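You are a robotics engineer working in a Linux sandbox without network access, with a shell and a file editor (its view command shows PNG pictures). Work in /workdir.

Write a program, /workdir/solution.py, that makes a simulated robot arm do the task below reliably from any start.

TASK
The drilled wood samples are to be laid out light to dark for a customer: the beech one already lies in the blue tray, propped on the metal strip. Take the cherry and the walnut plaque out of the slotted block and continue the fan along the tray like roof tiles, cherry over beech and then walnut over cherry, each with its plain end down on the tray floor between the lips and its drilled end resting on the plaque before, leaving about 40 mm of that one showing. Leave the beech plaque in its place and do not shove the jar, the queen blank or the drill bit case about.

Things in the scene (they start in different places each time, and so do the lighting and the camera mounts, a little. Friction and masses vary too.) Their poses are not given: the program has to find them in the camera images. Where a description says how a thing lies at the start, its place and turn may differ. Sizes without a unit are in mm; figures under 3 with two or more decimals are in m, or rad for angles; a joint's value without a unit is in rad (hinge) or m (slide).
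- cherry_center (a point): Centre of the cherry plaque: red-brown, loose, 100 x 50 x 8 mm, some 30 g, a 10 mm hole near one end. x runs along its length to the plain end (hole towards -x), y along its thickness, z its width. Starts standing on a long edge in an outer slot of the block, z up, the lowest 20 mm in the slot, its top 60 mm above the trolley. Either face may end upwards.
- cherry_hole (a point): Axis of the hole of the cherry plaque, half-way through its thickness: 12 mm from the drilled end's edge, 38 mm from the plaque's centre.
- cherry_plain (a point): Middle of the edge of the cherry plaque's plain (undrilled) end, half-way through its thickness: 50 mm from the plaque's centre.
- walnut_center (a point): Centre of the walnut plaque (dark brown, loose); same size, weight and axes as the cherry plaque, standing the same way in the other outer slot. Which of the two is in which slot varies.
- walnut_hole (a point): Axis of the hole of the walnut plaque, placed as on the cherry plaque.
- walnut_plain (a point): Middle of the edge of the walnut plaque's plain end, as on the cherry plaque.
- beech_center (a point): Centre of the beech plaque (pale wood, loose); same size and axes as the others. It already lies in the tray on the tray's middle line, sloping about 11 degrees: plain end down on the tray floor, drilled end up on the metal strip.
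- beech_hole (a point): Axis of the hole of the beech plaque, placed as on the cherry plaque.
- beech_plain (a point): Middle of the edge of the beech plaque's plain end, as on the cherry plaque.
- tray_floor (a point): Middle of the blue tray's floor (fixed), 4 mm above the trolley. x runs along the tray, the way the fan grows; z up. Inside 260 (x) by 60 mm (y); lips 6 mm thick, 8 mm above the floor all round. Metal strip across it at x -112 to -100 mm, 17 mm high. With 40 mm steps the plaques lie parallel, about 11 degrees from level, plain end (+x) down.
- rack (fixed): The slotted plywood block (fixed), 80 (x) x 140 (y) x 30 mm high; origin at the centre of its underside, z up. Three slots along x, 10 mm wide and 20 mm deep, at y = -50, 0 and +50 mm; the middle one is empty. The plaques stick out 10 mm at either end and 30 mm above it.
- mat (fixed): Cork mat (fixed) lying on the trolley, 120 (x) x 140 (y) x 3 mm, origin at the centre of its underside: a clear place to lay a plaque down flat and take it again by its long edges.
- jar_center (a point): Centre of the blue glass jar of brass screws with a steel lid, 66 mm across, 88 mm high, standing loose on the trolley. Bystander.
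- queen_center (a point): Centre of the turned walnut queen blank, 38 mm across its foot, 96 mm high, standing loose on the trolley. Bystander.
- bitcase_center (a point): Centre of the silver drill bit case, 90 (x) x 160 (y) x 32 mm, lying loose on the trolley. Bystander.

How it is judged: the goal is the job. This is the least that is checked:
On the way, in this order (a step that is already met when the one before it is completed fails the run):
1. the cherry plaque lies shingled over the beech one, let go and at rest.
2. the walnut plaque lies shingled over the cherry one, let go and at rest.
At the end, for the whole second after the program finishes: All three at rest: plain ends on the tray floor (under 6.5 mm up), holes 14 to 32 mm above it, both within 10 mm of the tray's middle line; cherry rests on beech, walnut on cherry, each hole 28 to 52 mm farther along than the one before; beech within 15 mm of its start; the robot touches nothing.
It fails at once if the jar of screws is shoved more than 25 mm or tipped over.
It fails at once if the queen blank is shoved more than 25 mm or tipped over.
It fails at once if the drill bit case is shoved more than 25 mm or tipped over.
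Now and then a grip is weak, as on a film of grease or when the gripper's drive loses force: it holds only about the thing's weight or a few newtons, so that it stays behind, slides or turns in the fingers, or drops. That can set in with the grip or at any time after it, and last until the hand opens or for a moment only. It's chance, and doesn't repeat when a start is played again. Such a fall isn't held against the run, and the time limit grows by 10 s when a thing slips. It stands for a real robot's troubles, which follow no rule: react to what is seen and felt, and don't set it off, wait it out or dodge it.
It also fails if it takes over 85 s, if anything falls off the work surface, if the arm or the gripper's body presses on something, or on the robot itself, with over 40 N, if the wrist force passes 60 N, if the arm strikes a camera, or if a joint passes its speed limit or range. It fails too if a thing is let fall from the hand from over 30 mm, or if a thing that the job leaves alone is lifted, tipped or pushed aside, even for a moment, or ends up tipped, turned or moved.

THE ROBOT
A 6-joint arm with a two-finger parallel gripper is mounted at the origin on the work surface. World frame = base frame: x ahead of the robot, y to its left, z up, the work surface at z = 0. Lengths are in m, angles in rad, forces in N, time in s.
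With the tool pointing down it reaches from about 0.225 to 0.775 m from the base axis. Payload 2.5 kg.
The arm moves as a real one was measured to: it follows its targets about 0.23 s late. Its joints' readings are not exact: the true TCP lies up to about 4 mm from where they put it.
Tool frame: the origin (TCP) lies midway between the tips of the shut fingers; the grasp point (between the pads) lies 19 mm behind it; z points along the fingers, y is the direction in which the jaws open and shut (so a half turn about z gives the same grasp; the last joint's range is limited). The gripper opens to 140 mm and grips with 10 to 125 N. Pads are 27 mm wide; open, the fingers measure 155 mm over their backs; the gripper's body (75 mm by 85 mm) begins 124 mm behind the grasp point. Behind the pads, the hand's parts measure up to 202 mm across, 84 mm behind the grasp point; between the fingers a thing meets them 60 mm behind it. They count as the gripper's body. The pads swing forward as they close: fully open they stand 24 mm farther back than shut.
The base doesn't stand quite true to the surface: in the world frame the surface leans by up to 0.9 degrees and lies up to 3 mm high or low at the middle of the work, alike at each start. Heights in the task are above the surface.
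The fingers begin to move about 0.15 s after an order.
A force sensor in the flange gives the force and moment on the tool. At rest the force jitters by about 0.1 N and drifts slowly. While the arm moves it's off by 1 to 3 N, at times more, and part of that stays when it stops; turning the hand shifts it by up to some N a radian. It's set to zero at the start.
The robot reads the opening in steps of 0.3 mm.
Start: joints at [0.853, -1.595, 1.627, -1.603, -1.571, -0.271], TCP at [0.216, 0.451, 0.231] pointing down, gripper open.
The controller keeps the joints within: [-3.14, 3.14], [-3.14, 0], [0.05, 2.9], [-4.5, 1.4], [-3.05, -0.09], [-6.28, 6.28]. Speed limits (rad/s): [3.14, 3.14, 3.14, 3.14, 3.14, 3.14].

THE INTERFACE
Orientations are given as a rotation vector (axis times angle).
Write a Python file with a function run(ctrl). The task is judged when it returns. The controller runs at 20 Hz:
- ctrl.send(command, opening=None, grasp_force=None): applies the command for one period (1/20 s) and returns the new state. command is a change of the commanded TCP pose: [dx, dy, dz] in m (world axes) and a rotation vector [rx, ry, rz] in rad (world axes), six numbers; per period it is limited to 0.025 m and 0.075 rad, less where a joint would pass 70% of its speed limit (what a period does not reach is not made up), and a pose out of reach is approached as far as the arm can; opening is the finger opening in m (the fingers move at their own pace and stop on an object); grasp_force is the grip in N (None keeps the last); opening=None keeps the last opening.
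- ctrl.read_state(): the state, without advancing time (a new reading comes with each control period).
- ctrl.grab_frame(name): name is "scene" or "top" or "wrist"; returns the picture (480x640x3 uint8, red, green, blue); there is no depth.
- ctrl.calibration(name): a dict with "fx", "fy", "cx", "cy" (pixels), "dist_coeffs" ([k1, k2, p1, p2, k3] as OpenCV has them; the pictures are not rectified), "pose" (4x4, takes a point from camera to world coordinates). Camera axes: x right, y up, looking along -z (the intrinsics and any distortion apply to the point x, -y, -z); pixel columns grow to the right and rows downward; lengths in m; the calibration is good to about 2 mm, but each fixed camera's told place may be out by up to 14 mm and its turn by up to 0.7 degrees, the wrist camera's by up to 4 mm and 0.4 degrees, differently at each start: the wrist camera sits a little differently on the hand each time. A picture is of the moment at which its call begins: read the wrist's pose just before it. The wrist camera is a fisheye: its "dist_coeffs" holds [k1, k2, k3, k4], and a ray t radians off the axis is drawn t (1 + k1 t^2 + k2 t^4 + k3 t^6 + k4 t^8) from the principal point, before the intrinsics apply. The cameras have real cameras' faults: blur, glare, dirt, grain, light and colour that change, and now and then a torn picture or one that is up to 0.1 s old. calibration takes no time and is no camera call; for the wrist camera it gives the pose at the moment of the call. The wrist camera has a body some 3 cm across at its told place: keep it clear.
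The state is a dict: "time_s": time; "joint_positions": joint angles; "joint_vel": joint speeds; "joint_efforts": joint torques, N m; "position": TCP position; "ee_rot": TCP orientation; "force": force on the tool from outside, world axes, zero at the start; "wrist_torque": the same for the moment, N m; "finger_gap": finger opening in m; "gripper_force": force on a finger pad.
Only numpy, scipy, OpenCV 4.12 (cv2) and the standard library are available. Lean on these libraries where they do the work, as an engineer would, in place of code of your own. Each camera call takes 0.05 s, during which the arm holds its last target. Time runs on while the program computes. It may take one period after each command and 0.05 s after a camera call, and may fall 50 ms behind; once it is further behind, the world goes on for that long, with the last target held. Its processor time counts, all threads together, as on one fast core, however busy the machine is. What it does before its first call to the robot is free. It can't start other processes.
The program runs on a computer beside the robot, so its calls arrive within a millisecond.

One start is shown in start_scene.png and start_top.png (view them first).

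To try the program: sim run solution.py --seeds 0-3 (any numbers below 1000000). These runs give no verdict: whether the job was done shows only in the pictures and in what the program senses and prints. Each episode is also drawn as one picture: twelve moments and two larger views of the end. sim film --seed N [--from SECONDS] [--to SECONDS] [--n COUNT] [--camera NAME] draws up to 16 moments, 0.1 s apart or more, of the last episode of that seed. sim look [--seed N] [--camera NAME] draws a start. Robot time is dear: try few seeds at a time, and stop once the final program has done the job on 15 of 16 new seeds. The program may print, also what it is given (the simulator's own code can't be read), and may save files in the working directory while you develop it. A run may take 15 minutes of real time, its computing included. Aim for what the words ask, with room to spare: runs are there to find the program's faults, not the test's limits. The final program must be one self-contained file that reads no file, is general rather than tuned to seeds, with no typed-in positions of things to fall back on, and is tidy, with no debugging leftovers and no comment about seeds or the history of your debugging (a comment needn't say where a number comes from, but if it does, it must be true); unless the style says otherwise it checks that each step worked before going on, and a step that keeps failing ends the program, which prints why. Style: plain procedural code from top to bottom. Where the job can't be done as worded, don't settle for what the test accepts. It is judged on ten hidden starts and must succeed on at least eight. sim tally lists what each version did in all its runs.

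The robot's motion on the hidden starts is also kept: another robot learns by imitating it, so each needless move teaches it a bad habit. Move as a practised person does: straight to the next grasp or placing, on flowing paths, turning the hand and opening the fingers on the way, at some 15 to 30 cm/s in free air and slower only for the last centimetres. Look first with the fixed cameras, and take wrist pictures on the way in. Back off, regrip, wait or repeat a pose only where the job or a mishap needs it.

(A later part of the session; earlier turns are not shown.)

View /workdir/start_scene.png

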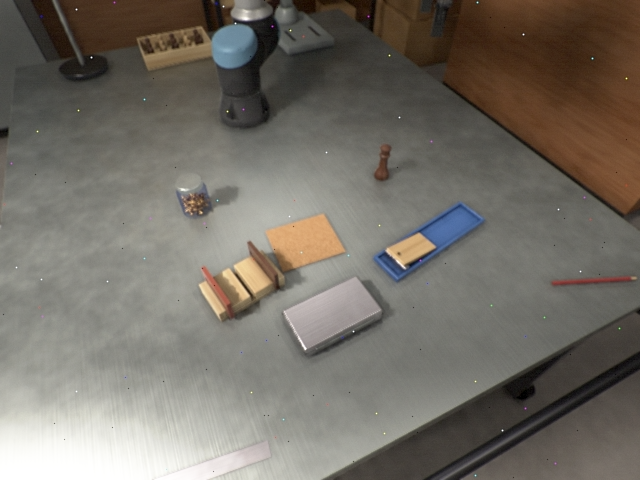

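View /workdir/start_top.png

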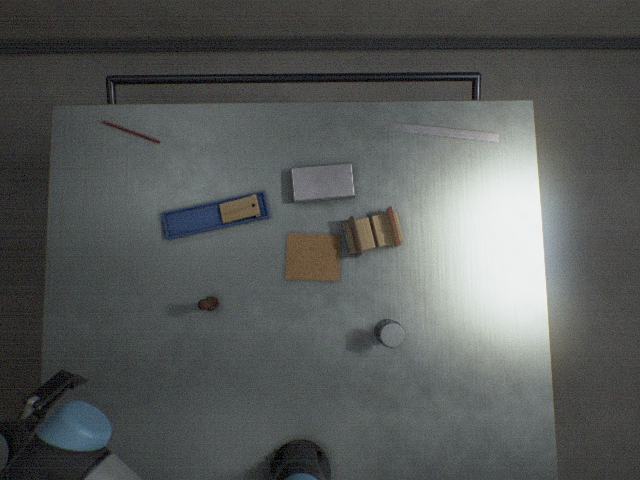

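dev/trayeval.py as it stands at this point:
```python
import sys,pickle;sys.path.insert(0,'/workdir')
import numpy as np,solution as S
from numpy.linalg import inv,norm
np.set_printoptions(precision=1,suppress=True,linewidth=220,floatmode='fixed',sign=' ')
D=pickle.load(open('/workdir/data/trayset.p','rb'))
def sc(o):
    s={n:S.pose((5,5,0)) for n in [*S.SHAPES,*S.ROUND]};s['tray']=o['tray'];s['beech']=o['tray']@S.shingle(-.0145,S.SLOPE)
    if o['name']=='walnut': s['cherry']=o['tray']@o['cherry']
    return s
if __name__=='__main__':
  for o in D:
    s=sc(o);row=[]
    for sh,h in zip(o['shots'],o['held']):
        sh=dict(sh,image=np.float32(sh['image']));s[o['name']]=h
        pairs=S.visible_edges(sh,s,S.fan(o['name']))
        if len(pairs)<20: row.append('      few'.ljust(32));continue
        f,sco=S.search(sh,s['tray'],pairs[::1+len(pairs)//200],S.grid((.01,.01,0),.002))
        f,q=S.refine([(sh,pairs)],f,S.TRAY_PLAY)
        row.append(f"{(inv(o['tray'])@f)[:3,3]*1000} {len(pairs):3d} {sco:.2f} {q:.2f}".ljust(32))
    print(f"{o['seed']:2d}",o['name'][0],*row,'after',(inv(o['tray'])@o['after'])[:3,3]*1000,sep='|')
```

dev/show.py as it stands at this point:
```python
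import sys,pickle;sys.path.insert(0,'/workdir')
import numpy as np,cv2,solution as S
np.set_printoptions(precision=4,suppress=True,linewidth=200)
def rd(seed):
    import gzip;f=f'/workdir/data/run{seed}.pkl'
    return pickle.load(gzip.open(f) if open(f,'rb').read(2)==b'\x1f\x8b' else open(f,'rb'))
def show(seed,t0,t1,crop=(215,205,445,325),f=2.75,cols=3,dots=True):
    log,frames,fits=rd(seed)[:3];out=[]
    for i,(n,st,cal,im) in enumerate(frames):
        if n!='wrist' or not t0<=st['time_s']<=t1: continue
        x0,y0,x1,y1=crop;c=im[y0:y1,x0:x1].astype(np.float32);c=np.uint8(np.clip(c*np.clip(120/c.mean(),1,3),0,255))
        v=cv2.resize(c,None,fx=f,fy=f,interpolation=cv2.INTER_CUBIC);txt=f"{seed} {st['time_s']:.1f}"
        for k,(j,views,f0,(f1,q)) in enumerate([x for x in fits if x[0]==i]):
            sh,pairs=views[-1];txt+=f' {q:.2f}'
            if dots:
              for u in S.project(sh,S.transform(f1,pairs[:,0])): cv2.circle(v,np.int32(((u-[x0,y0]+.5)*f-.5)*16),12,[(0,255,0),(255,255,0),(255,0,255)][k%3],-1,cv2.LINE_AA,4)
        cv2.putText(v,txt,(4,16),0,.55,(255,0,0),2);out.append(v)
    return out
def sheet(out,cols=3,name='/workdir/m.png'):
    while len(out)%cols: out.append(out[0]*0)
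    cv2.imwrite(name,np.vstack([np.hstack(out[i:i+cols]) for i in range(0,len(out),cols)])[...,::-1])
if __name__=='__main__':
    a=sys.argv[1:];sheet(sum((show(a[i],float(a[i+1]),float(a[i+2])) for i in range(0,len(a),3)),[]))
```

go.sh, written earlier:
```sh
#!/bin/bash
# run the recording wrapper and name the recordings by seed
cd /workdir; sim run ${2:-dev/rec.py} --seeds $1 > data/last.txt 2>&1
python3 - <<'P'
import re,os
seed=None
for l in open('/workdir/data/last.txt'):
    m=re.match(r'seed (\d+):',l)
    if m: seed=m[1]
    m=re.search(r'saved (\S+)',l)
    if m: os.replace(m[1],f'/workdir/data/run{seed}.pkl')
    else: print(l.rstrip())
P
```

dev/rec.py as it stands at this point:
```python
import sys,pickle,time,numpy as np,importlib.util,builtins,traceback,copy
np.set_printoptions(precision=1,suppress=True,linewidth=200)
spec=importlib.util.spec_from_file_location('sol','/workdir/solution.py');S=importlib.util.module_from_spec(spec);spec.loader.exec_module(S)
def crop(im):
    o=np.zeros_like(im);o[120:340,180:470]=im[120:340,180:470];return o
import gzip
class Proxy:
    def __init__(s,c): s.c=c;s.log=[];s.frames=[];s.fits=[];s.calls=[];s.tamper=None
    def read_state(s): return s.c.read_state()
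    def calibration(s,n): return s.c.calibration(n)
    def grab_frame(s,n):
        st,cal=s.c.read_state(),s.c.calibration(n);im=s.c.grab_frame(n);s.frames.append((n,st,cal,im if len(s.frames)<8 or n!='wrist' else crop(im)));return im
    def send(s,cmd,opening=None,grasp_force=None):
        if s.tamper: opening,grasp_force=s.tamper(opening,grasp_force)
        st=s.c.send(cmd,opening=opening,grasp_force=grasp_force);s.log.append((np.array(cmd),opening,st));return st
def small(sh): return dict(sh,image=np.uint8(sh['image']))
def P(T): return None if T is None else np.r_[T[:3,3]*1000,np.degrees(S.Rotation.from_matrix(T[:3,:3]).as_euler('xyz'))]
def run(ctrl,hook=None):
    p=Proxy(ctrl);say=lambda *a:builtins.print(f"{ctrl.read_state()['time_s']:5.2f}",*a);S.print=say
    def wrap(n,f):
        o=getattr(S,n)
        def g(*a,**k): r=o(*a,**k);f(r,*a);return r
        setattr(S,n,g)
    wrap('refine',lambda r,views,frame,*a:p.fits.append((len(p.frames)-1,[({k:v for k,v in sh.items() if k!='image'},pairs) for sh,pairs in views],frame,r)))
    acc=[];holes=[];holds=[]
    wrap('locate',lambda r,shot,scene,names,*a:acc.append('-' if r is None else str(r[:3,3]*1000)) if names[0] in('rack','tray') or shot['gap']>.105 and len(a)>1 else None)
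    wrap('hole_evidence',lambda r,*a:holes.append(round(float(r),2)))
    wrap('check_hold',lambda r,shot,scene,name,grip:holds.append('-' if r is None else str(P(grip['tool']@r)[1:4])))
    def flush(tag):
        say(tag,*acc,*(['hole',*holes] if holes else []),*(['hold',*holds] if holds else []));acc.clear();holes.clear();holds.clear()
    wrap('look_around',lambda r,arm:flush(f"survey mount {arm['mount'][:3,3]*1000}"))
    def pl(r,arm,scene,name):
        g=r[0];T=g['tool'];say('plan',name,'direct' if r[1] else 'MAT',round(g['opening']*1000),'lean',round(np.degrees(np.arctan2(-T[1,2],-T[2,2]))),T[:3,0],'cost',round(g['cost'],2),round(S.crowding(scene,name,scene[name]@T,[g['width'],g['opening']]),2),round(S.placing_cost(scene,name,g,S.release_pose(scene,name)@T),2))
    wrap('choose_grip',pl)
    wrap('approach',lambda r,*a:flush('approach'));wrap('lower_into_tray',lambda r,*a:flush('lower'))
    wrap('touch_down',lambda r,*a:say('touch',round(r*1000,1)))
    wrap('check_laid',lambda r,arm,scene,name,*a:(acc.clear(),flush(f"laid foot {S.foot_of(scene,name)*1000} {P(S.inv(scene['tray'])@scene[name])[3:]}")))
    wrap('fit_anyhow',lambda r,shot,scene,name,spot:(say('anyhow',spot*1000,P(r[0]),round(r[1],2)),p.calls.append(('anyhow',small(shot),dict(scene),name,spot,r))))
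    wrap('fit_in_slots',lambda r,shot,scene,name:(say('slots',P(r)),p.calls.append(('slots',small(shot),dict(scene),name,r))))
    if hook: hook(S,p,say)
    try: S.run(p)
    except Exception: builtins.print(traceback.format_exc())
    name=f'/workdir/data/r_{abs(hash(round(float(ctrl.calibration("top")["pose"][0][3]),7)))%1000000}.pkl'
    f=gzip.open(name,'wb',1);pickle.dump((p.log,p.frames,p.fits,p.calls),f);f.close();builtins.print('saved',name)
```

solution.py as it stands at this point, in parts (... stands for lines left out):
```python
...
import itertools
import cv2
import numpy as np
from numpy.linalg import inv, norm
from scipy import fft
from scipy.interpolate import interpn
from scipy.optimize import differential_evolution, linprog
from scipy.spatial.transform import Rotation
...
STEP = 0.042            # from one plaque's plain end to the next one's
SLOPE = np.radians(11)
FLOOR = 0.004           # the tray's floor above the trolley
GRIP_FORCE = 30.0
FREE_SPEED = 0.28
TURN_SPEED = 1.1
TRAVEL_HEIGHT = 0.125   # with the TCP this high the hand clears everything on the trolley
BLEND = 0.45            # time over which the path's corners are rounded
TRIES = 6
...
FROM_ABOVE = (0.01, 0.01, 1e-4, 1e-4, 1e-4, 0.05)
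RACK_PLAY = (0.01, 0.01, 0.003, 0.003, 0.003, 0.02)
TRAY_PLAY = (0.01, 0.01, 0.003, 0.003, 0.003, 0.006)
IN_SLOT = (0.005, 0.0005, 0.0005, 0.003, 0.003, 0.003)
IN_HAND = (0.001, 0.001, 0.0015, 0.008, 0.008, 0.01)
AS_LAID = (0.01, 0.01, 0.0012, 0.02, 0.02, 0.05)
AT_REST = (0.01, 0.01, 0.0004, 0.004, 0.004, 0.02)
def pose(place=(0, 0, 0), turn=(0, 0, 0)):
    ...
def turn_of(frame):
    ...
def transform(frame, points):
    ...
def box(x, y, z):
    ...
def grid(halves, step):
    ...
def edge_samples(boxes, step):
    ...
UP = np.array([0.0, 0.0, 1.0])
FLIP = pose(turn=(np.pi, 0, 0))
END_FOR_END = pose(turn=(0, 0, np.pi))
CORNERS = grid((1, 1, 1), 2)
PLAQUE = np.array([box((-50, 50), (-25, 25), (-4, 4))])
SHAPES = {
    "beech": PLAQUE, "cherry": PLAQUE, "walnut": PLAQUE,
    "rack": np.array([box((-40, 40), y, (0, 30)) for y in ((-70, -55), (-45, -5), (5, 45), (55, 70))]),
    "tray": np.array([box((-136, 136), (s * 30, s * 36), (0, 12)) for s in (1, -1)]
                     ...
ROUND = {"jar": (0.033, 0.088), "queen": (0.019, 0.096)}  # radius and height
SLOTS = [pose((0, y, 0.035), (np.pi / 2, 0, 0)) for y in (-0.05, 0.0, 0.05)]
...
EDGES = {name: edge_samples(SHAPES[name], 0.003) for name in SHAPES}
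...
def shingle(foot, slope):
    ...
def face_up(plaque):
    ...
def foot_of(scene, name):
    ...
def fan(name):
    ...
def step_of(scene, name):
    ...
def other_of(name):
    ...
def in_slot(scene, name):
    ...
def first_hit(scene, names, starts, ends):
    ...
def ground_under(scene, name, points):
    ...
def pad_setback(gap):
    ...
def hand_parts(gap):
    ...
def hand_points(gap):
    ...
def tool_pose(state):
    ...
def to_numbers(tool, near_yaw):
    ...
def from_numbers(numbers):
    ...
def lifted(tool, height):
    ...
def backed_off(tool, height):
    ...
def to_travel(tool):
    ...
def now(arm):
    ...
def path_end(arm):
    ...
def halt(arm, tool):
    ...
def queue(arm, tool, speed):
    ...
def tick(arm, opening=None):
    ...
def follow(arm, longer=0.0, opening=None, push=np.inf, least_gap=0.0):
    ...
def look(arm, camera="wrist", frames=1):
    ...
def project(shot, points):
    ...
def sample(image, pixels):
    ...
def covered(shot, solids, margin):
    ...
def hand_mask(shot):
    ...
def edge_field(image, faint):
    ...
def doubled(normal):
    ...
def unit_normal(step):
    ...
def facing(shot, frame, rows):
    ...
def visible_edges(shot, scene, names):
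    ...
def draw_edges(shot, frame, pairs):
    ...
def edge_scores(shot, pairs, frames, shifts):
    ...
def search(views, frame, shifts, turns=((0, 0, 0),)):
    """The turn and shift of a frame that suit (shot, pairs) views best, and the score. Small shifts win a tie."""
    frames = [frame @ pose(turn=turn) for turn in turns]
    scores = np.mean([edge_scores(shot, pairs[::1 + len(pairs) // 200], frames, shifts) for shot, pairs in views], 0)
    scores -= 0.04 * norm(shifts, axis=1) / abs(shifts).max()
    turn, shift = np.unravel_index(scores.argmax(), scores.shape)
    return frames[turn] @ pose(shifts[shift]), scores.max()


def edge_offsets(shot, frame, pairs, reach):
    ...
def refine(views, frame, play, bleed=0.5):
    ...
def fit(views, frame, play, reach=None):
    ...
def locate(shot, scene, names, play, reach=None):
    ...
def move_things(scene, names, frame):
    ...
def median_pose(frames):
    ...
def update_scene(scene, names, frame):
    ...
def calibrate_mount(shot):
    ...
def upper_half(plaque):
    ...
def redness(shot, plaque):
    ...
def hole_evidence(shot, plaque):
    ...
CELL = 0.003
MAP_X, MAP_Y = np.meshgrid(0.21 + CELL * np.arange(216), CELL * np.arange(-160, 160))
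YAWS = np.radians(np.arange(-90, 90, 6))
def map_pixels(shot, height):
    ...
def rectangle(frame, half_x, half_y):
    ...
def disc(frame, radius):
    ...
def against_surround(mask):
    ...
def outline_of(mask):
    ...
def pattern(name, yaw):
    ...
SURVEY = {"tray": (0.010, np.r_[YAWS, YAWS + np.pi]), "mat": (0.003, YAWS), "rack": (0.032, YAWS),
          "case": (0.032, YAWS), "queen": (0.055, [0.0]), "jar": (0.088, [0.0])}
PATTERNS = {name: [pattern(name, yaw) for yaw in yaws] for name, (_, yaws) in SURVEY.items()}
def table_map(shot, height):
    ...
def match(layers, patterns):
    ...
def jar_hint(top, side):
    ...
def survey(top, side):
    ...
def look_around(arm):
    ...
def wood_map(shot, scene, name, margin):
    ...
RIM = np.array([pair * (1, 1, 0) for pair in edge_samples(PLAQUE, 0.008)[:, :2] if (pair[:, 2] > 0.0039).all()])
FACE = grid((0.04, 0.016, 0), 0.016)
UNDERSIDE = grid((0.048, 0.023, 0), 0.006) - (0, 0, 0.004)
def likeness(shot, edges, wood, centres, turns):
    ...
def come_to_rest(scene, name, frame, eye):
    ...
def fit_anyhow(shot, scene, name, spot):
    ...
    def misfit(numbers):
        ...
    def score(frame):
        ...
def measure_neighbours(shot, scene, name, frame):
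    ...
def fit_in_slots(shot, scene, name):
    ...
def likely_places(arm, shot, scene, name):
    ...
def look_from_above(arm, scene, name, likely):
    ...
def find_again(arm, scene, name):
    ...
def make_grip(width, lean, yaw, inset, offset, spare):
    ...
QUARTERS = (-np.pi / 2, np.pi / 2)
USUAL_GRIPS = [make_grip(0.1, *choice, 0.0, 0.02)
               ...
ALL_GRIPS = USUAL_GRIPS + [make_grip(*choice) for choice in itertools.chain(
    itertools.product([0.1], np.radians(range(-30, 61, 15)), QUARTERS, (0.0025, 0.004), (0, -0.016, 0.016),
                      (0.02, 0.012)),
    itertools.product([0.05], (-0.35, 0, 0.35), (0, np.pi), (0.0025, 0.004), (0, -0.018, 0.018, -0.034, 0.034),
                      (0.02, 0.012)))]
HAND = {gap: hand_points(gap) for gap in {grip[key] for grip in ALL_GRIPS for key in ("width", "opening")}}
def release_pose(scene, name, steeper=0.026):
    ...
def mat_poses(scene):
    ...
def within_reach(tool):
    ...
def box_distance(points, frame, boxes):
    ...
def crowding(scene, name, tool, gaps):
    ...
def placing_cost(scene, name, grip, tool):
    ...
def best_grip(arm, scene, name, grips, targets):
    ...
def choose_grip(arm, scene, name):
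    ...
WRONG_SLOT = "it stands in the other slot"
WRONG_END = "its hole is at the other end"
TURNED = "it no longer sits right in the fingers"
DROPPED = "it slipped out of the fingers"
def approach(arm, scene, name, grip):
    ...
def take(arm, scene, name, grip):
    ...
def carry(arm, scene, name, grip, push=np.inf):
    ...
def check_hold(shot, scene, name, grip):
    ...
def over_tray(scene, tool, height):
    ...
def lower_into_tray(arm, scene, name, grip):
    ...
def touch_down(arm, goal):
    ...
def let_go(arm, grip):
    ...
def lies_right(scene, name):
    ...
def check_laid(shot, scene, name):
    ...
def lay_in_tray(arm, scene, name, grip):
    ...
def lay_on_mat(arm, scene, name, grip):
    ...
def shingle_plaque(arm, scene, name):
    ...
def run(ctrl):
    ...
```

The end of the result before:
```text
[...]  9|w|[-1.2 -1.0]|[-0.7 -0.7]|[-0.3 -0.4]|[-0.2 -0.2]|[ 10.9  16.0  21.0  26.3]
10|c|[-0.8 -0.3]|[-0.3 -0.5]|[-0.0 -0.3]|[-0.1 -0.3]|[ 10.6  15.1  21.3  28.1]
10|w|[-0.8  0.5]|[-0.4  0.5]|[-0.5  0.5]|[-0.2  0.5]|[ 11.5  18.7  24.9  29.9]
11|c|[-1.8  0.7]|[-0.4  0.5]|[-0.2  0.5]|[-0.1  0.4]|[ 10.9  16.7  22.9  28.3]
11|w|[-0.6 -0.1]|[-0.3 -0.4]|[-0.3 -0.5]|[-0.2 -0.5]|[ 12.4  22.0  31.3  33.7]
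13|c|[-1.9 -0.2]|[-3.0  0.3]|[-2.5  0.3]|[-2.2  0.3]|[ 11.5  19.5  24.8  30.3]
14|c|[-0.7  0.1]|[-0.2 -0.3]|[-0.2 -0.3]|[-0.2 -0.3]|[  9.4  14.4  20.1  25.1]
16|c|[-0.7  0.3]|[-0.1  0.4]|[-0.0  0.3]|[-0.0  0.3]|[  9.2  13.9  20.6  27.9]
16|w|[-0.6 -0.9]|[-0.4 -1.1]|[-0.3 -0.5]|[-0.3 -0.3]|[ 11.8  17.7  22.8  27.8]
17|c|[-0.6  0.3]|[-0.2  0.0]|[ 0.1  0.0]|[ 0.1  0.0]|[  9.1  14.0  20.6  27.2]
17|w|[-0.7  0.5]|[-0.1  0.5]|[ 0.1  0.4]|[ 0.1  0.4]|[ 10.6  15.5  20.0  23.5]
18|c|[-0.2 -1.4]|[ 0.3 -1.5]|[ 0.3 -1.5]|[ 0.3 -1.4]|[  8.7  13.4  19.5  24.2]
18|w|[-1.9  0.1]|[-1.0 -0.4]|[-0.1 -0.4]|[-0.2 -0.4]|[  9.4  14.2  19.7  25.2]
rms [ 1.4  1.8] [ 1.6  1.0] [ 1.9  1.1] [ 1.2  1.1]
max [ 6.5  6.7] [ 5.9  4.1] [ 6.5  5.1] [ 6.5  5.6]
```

```bash
cd /workdir && cat > dev/trayshow.py <<'E'
import sys,cv2;sys.path.insert(0,'/workdir/dev')
from trayeval import *
from show import sheet
out=[]
for o in D:
    if f"{o['seed']}{o['name'][0]}" not in sys.argv: continue
    s=sc(o)
    for sh,h in zip(o['shots'],o['held']):
        s[o['name']]=h;pairs=S.visible_edges(sh,s,S.fan(o['name']));x0,y0,x1,y1=230,215,430,325;f=2.4
        c=np.float32(sh['image'][y0:y1,x0:x1]);c=np.uint8(np.clip(c*np.clip(120/c.mean(),1,3),0,255));v=cv2.resize(c,None,fx=f,fy=f,interpolation=cv2.INTER_CUBIC)
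        for u in S.project(sh,S.transform(s['tray'],pairs[:,0])): cv2.circle(v,np.int32(((u-[x0,y0]+.5)*f-.5)*16),10,(255,255,0),-1,cv2.LINE_AA,4)
        out.append(v)
sheet(out,4)
E
python3 dev/trayshow.py 1c 4w 5c 3w
```

View /workdir/m.png

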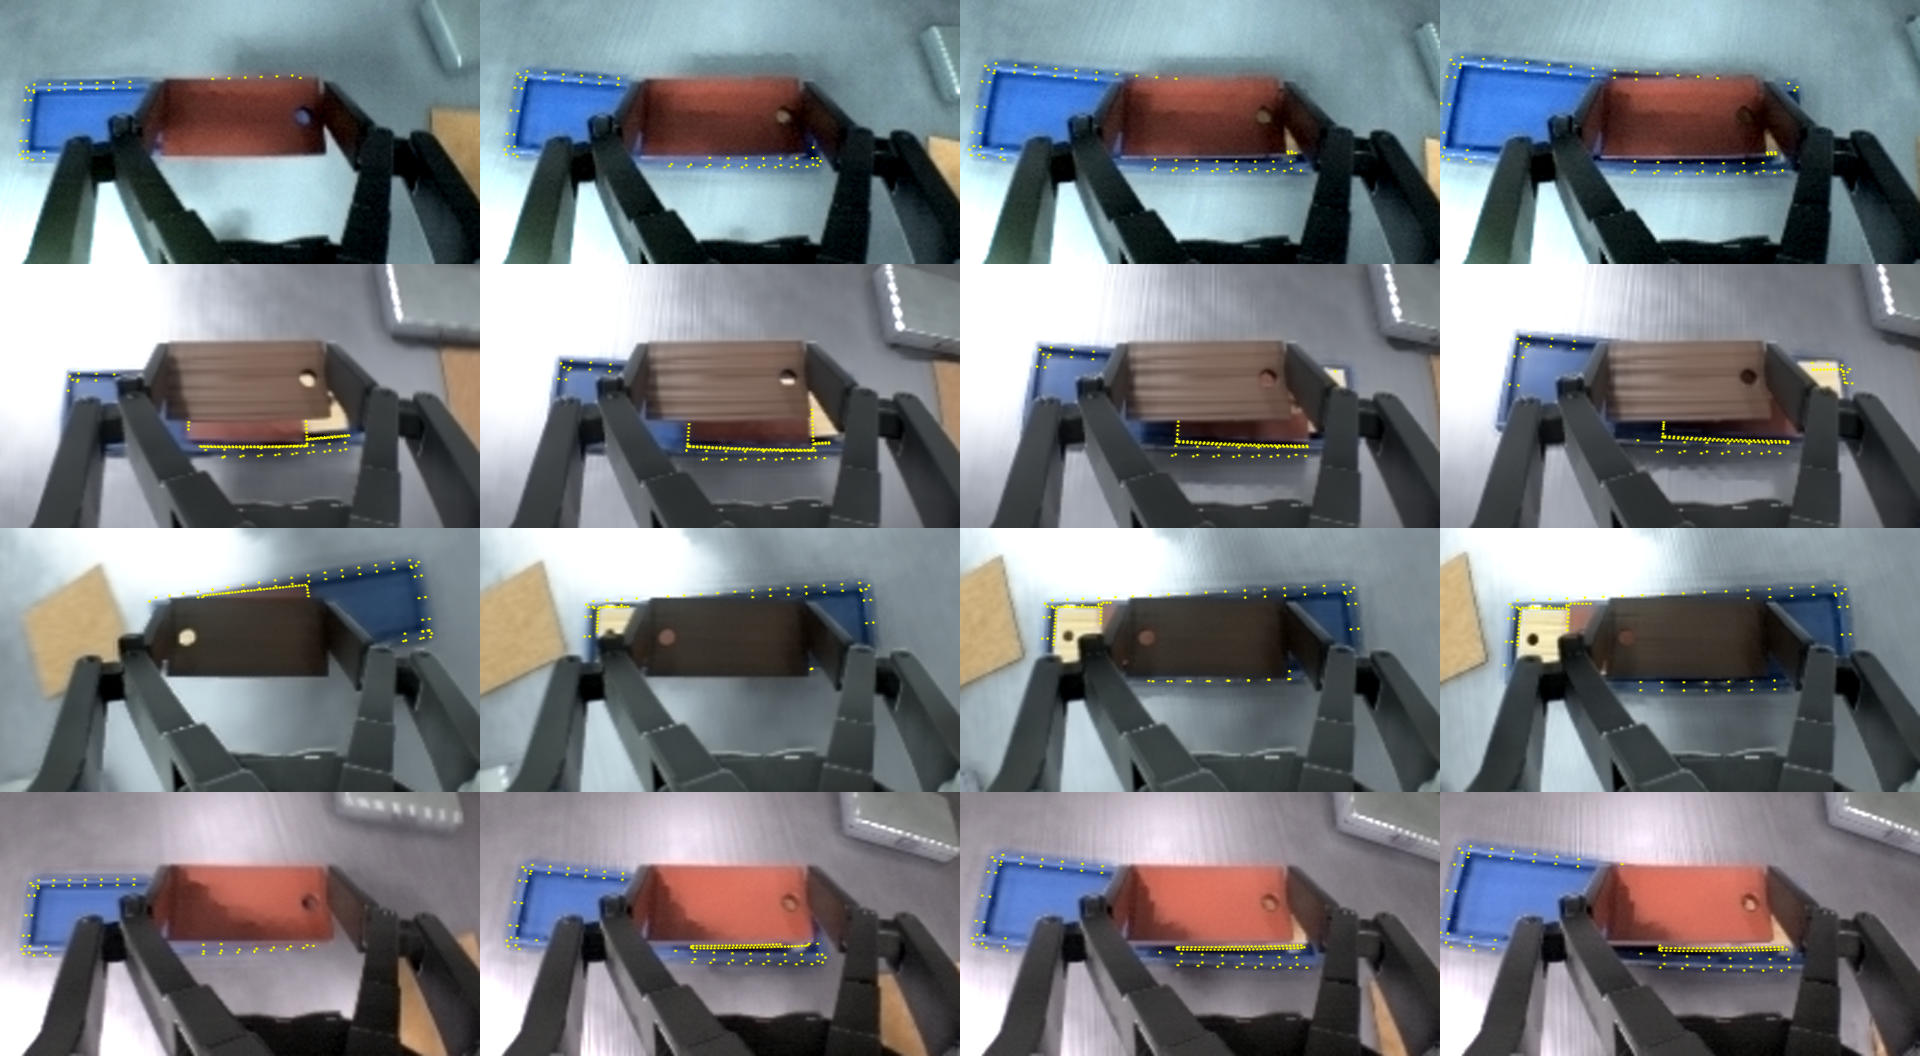

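```bash
cd /workdir && cat > dev/trayeval4.py <<'E'
import sys,time;sys.path.insert(0,'/workdir/dev')
from trayeval import *
truth={(0,'c'):(-2.7,-3),(1,'c'):(-1.7,.8),(2,'w'):(.6,2.3),(3,'w'):(1.3,-4.1),(5,'c'):(-.6,-.6),(5,'w'):(.4,.6),(7,'w'):(.5,0),(14,'c'):(-.4,-.6),(0,'w'):(.5,0),(3,'c'):(-3.8,-2)}
for move in (1,0):
 for step in (.002,.001):
  for reach,lam in ((.006,.04),(.006,.08),(.004,.04),(.004,.08)):
    E=[]
    for o in D:
        s=sc(o);views=[];row=[]
        t=np.array(truth.get((o['seed'],o['name'][0]),(inv(o['tray'])@o['after'])[:2,3]*1000))
        for sh,h in zip(o['shots'],o['held']):
            sh=dict(sh,image=np.float32(sh['image']));s[o['name']]=h;views.append((sh,S.visible_edges(sh,s,S.fan(o['name']))))
            g=S.grid((reach,reach,0),step);sco=np.mean([S.edge_scores(a,b[::1+len(b)//200],[o['tray']],g)[0] for a,b in views],0)-lam*norm(g,axis=1)/reach
            f,q=S.refine(views,o['tray']@S.pose(g[sco.argmax()]),S.TRAY_PLAY)
            if move: S.move_things(s,S.fan(o['name']),f)
            row.append((inv(o['tray'])@f)[:2,3]*1000-t)
        E.append(row)
    E=np.array(E);print(move,step,reach,lam,'rms',*np.sqrt((E**2).mean(0)),'max',*abs(E).max(0))
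E
python3 dev/trayeval4.py
```

```text
1 0.002 0.006 0.04 rms [ 1.4  1.8] [ 1.6  1.0] [ 1.9  1.1] [ 1.2  1.1] max [ 6.5  6.7] [ 5.9  4.1] [ 6.5  5.1] [ 6.5  5.6]
1 0.002 0.006 0.08 rms [ 1.4  1.0] [ 1.2  1.0] [ 0.6  0.8] [ 0.5  0.6] max [ 6.5  3.7] [ 5.9  4.0] [ 2.6  2.6] [ 2.2  2.0]
1 0.002 0.004 0.04 rms [ 1.8  1.1] [ 1.2  1.0] [ 1.2  0.8] [ 0.5  0.6] max [ 6.5  3.7] [ 5.9  4.0] [ 5.7  2.6] [ 2.2  2.0]
1 0.002 0.004 0.08 rms [ 1.4  1.0] [ 1.2  1.1] [ 0.6  0.9] [ 0.6  0.9] max [ 6.5  3.7] [ 5.8  4.1] [ 2.6  3.0] [ 2.2  4.2]
1 0.001 0.006 0.04 rms [ 1.7  1.6] [ 1.5  1.1] [ 1.8  1.1] [ 1.8  1.2] max [ 6.5  6.8] [ 5.9  4.1] [ 6.5  5.1] [ 6.5  5.6]
1 0.001 0.006 0.08 rms [ 1.4  1.0] [ 1.2  1.0] [ 1.2  0.8] [ 0.5  0.6] max [ 6.5  3.6] [ 5.9  4.0] [ 5.7  2.6] [ 2.2  2.0]
1 0.001 0.004 0.04 rms [ 1.7  1.0] [ 1.5  1.0] [ 1.4  0.8] [ 0.5  0.6] max [ 6.5  3.6] [ 5.9  4.0] [ 5.7  2.2] [ 2.2  1.5]
1 0.001 0.004 0.08 rms [ 1.4  1.0] [ 1.2  1.1] [ 0.6  0.9] [ 0.6  0.9] max [ 6.5  3.7] [ 5.8  4.1] [ 2.6  3.0] [ 2.2  4.2]
0 0.002 0.006 0.04 rms [ 1.4  1.8] [ 1.7  0.8] [ 1.7  0.5] [ 1.2  0.9] max [ 6.5  6.7] [ 6.5  2.6] [ 6.7  1.5] [ 6.3  4.3]
0 0.002 0.006 0.08 rms [ 1.4  1.0] [ 1.3  0.8] [ 0.5  0.5] [ 0.5  0.9] max [ 6.5  3.7] [ 6.5  2.6] [ 2.6  1.5] [ 2.2  4.2]
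0 0.002 0.004 0.04 rms [ 1.8  1.1] [ 1.3  0.8] [ 1.2  0.5] [ 0.5  0.9] max [ 6.5  3.7] [ 6.5  2.6] [ 6.4  1.5] [ 2.2  4.3]
0 0.002 0.004 0.08 rms [ 1.4  1.0] [ 1.3  0.8] [ 0.5  0.9] [ 0.6  0.9] max [ 6.5  3.7] [ 6.5  2.6] [ 2.6  3.7] [ 2.2  4.2]
0 0.001 0.006 0.04 rms [ 1.7  1.6] [ 1.7  0.8] [ 1.7  0.5] [ 1.2  0.5] max [ 6.5  6.8] [ 6.5  2.7] [ 6.6  1.5] [ 6.3  1.4]
0 0.001 0.006 0.08 rms [ 1.4  1.0] [ 1.4  0.8] [ 0.5  0.5] [ 0.5  0.9] max [ 6.5  3.6] [ 6.5  2.6] [ 2.5  1.5] [ 2.2  4.3]
0 0.001 0.004 0.04 rms [ 1.7  1.0] [ 1.3  0.8] [ 0.5  0.5] [ 0.5  0.9] max [ 6.5  3.6] [ 6.5  2.6] [ 2.5  1.5] [ 2.2  4.3]
0 0.001 0.004 0.08 rms [ 1.4  1.0] [ 1.3  0.8] [ 0.5  0.8] [ 0.6  0.9] max [ 6.5  3.7] [ 6.5  2.6] [ 2.6  3.7] [ 2.2  4.2]
```

```bash
cd /workdir && cp solution.py dev/prev.py && sed -i 's/scores -= 0.04 \* norm/scores -= 0.08 * norm/' solution.py && cat > dev/cmp.py <<'E'
import sys,glob,re;sys.path.insert(0,'/workdir');sys.path.insert(0,'/workdir/dev')
import numpy as np,solution as S,prev as P
from show import rd
np.set_printoptions(precision=1,suppress=True,linewidth=220,floatmode='fixed',sign=' ')
class C:
    def __init__(s,fr): s.fr=fr;s.i=0
    def read_state(s): return s.fr[s.i][1]
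    def calibration(s,n): assert s.fr[s.i][0]==n;return s.fr[s.i][2]
    def grab_frame(s,n): s.i+=1;return s.fr[s.i-1][3]
for seed in range(19):
    try:
        frames=rd(seed)[1];r=[]
        for M in (P,S):
            arm={'ctrl':C(frames),'mount':np.eye(4),'doubt':0};sc=M.look_around(arm);r.append(np.r_[arm['mount'][:3,3],sc['tray'][:3,3],sc['rack'][:3,3],arm['doubt']]*1000)
        print(seed,r[1],abs(r[1]-r[0]).max().round(1))
    except Exception as e: print(seed,repr(e))
E
python3 dev/cmp.py; echo '[1,0.6,1.5,0.25,0.003]' > dev/salt.json; dev/go.sh 18
```

```text
0 [   1.6   -0.3    1.2  644.2  185.9    0.0  605.7 -253.8    0.0   20.0] 0.0
1 [   0.5    3.2   -0.5  537.8  313.3    0.0  559.6 -272.6   -0.0   20.0] 0.0
2 [   2.5    0.1   -0.9  613.2  217.3    0.0  612.4 -265.1    0.0   20.0] 0.0
3 [  -1.0    0.9    1.4  567.1  248.1    0.6  539.0 -239.0    0.6    0.0] 20.4
4 [  -1.9    0.6   -2.5  604.6  257.7   -0.1  568.3 -279.9   -0.1    0.0] 0.0
5 [  -2.8   -0.3   -1.7  650.5  231.1   -0.0  508.2 -286.2   -0.0   20.0] 0.0
6 [  -0.7   -0.5    2.1  586.0  159.3    0.6  551.2 -286.1    0.6    0.0] 0.1
7 [  -0.9    1.7    0.3  624.3  202.0    0.0  560.0 -198.0   -0.0   20.0] 0.0
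8 [   0.0    1.9    0.0  583.6  260.5    0.0  593.2 -245.2    0.0   20.0] 0.0
9 [  -1.3   -1.1    0.0  587.8  255.4    0.0  607.6 -217.5   -0.0   20.0] 0.0
10 [   1.1    3.2   -3.0  649.8  272.3    0.0  549.4 -320.6   -0.0   20.0] 0.0
11 [   2.0   -0.8   -1.6  580.2  192.5    0.0  530.7 -186.1   -0.0   20.0] 0.0
12 [  -2.5    1.3    1.5  604.1  274.1   -0.2  519.7 -235.1   -0.2    0.0] 0.1
13 [  -0.9   -1.5    1.1  646.5  254.5    0.0  502.6 -225.7    0.0    0.0] 0.0
14 [   0.3    0.2   -0.1  627.8  293.7    0.0  537.3 -207.3   -0.0   20.0] 0.0
15 FileNotFoundError(2, 'No such file or directory')
16 [   0.9    1.3    1.6  598.7  253.6    1.4  518.5 -238.2    1.4    0.0] 0.1
17 [  -3.3    1.0    2.4  638.1  204.4    1.8  495.7 -291.9    1.8    0.0] 0.1
18 [   1.2    0.3    2.2  549.6  206.9    0.7  584.4 -230.6    0.7    0.0] 0.0
seed 18: ran (26.29 s, 0.24 s of it while the program computed)
  peaks (forces smoothed over 0.04 s; joint_speed as a share of its limit): {'wrist_N': 17.32, 'joint_speed': 0.45}
  printed:
     0.50 survey mount [1.2 0.2 2.1] [553.6 214.3  -0. ] [ 588.4 -223.2   -0. ] [549.6 206.8   0.7]
     0.50 plan cherry direct 120 lean 40 [ 0.  -0.8  0.6] cost 0.0 0 0
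     4.60 approach [ 584.7 -235.5    1.4] [ 584.5 -233.7    0.6] [ 584.9 -234.     1.7] [ 583.8 -228.7   -0.2] hole -0.0 0.16 0.24 0.36
     9.45 lower hold [ 0.7 -0.1 -0.1] [ 0.7 -0.1 -0. ] [ 1.2  0.6 -0.4] [ 1.2  0.6 -0.7]
    10.30 touch 1.4
    11.10 laid foot [28.   0.2  3.9] [-0.6 11.  -1.1] hole 0.12
    11.10 cherry laid, 42 mm along from the beech
    11.15 plan walnut direct 120 lean -30 [0.  0.9 0.5] cost 1.05 0 0
    13.95 approach [ 586.2 -236.3    2.3] [ 586.5 -236.3    1.5] [ 586.4 -235.6    1.7] [ 586.3 -235.7    1.5] hole 0.65 0.86 1.12 1.17
    15.85 lower
    15.85 walnut: it slipped out of the fingers
    16.65 slots [ 585.2 -185.7   36.5   89.9   -0.1    1.9]
    16.65 plan walnut direct 120 lean -30 [0.  0.9 0.5] cost 1.05 0 0
    17.85 approach [ 586.1 -234.9    2.5] [ 586.1 -235.3    1.9] [ 585.9 -235.8    1.9] [ 585.6 -235.7    1.7] hole 0.5 0.69 0.64 1.03 1.17
    22.45 lower hold [-0.2  0.  -0. ] [-0.1  0.  -0.1] [-0.1 -0.  -0.1] [-0.1 -0.   0.1]
    23.40 touch 0.3
    24.20 laid foot [68.7 -1.9  4.4] [-0.1 11.  -0.7] hole 0.52
    24.20 walnut laid, 41 mm along from the cherry
seed 18 drawn, picture: /workdir/pics/film_41_18.png
1 run
```

```bash
cd /workdir && python3 - <<'E'
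s=open('dev/rec.py').read()
s=s.replace("len(s.frames)<8","len(s.frames)<10")
s=s.replace("""    wrap('hole_evidence'""","""    wrap('fit',lambda r,views,frame,play,*a:acc.append('-' if r is None else str(r[:3,3]*1000)) if play is S.TRAY_PLAY and .04<views[-1][0]['gap']<.1 else None)
    wrap('hole_evidence'""")
open('dev/rec.py','w').write(s)
E
dev/go.sh 12,15 dev/drop.py
```

```text
seed 12: ran (64.11 s, 4.01 s of it while the program computed)
  peaks (forces smoothed over 0.04 s; joint_speed as a share of its limit): {'wrist_N': 13.88, 'joint_speed': 0.38}
  printed:
     0.63 survey mount [-2.5  1.3  1.5] [604.9 276.7   0. ] [ 520.5 -232.5   -0. ] [602.9 265.3  -0. ]
     0.63 plan cherry direct 120 lean 45 [ 0.  -0.7  0.7] cost 0.0 0 0
     4.68 approach [ 520.5 -244.7    2. ] [ 520.4 -244.7    1.8] [ 520.5 -243.7    1.3] [ 520.1 -244.8    1.9] hole 0.18 0.48 0.51 0.23
     5.78 WILL DROP after 0.95
     7.23 lower
     7.23 cherry: it slipped out of the fingers
    10.09 anyhow [ 501. -219.] [ 496.1 -229.6   36.4   -0.    -0.1   -1. ] 1.74
    10.41 plan cherry direct 70 lean 0 [1. 0. 0.] cost 1.02 0.53 0
    13.31 approach [ 521.5 -244.6    2.7] hole 1.59 0.64 0.39 0.32 0.43
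    18.16 lower [605.8 268.5   1.6] [605.6 267.5   2.1] [605.2 266.4   0.2] [605.2 266.4  -0. ] hold [-0.1 -0.6  0. ] [-0.1 -0.9  0. ] [-0.  -0.1  0. ] [ 0.  -0.6 -0. ]
    19.16 touch -1.2
    19.91 laid foot [29.8 -0.1  3.5] [ 0.1 10.9  0.1] hole 1.19
    19.91 cherry laid, 44 mm along from the beech
    19.91 plan walnut direct 120 lean 30 [ 0.  -0.9  0.5] cost 0.0 0.23 0
    24.06 approach [ 520.1 -245.2    1.3] [ 519.9 -244.7    0.8] [ 520.  -244.8    1.6] [ 520.4 -243.1    0.6] hole 0.44 0.5 0.47 0.47
    25.16 WILL DROP after 0.94
    26.61 lower
    26.61 walnut: it slipped out of the fingers
    29.44 anyhow [ 537. -132.] [ 534.2 -144.     4.8    0.     0.   -17.1] 1.63
    29.44 plan walnut direct 120 lean 0 [ 0. -1.  0.] cost 0.11 0 0
    31.94 approach [ 521.7 -244.7    0.8] [579.9 -20.7   0.8] [ 534.3 -144.7    4.8] [ 533.6 -145.2    4.9] [ 533.8 -145.     4.9] [ 533.9 -145.3    4.9] hole 0.24 0.25 0.1 0.19 0.67
    33.79 lower
    33.79 walnut: it slipped out of the fingers
    37.06 anyhow [579. -15.] [575.3 -69.7   7.5  -0.    0.    2.1] 0.93
    37.06 plan walnut direct 120 lean 0 [ 0. -1.  0.] cost 0.11 0 0
    39.31 approach [579.8 -20.3   0.8] - - - - hole -0.04
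    39.31 walnut: the wrist camera does not make it out
    42.17 anyhow [585.  12.] [582.9  23.7   7.5  -0.   -0.    1.6] 0.86
    42.17 plan walnut direct 120 lean 0 [ 0. -1.  0.] cost 0.11 0 0
    44.17 approach [579.6 -21.4   0.8] - - - - hole 0.02
    44.17 walnut: the wrist camera does not make it out
    47.02 anyhow [570. -42.] [568.2  17.3   7.5  -0.   -0.    4. ] 0.92
    47.02 plan walnut direct 120 lean 0 [ 0. -1.  0.] cost 0.11 0 0
    49.22 approach [579.9 -20.4   0.8] - - - - hole -0.01
    49.22 walnut: the wrist camera does not make it out
    52.56 anyhow [ 531. -132.] [ 521.5 -136.     5.2    0.     0.   -16.6] 1.63
    52.56 plan walnut direct 120 lean 0 [ 0. -1.  0.] cost 0.11 0 0
    54.86 approach [ 521.8 -244.6    1.1] [580.4 -23.8   1.1] [ 521.1 -136.3    5.2] [ 520.6 -136.9    5.2] [ 520.8 -136.2    5.2] [ 520.5 -136.3    5.2] hole 0.74 0.11 0.61 0.14 0.48
    59.81 lower [605.4 265.2   0.9] [605.3 265.9   0.2] [605.4 266.2   0.5] [605.4 266.2   0.4] hold [-0.5 -0.3 -0.6] [-0.5 -0.2 -0.7] [-0.6 -0.1 -0.9] [-0.8  0.   0.2]
    60.86 touch -1.4
    61.71 laid foot [72.2 -0.4  3.8] [ 0. 11.  0.] hole 1.96
    61.71 walnut laid, 42 mm along from the cherry
seed 15: ran (37.84 s, 1.59 s of it while the program computed)
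  peaks (forces smoothed over 0.04 s; joint_speed as a share of its limit): {'wrist_N': 11.69, 'joint_speed': 0.42}
  printed:
     0.60 survey mount [-1.5  4.5  1.9] [644.4 263.8   0. ] [ 566.9 -218.6    0. ] [645.5 252.9   1. ]
     0.60 plan cherry direct 120 lean 45 [ 0.  -0.7  0.7] cost 0.0 0 0
     4.65 approach [ 566.2 -224.7    1.1] [ 566.4 -225.9    2. ] [ 566.6 -226.5    2.4] [ 566.2 -225.7    2. ] hole 0.28 0.62 -0.02 0.03
     5.80 WILL DROP after 1.09
     7.40 lower
     7.40 cherry: it slipped out of the fingers
    10.08 anyhow [ 570. -201.] [ 580.  -207.    36.5   -0.1    0.    -3.6] 1.71
    10.08 plan cherry direct 120 lean 5 [ 0.  -1.   0.1] cost 0.11 0 0
    12.38 approach [ 566.8 -225.6    2.7] [587.2 -35.2   2.7] [ 580.1 -207.8   36.5] [ 580.6 -207.7   36.5] [ 580.1 -208.4   36.6] [ 580.2 -208.1   36.6] hole 0.11 0.06 0.07 0.05 0.08
    17.23 lower [647.  255.2   1.7] [646.8 254.9   2.1] [647.  254.8   2.1] [647.2 254.7   1.8] hold [ 0.6 -0.5  0.7] [ 0.3 -0.   0.6] [0.3 0.  0.6] [ 0.4 -0.1  0.7]
    18.28 touch -1.7
    19.13 laid foot [27.8  0.4  3.8] [ 0.4 11.   1. ] hole 0.2
    19.13 cherry laid, 42 mm along from the beech
    19.27 plan walnut direct 120 lean 60 [ 0.  -0.5  0.9] cost 0.35 0.66 0
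    21.82 approach - [ 566.1 -226.4    3.7] [ 565.9 -227.4    1.9] [ 565.4 -227.1    2. ] hole 0.03 0.12 0.0
    22.93 WILL DROP after 0.66
    24.12 lower
    24.12 walnut: it slipped out of the fingers
    26.67 anyhow [ 582. -198.] [ 599.  -205.8   34.9   -0.1   -0.    -7.7] 1.76
    26.67 plan walnut direct 120 lean 0 [ 0. -1.  0.] cost 0.11 0 0
    28.82 approach [ 565.7 -225.3    1.2] [587.2 -33.4   1.2] [ 598.9 -207.1   35. ] [ 598.6 -208.7   35. ] [ 598.6 -209.2   35. ] [ 598.8 -209.5   35.1] hole 0.08 0.14 0.1 0.07 0.08
    33.77 lower [648.2 254.7   3.6] [648.1 254.9   1.6] [648.1 254.9   1. ] [648.  254.8   0.7] hold [1.4 0.1 0.1] [ 1.6  0.  -0.2] [ 1.5  0.1 -0.2] [1.5 0.1 0.1]
    34.82 touch -1.4
    35.67 laid foot [70.2 -0.8  3.8] [-0.1 11.1 -0.5] hole 0.17
    35.67 walnut laid, 42 mm along from the cherry
seed 12 drawn, picture: /workdir/pics/film_43_12.png
seed 15 drawn, picture: /workdir/pics/film_43_15.png
2 run
```

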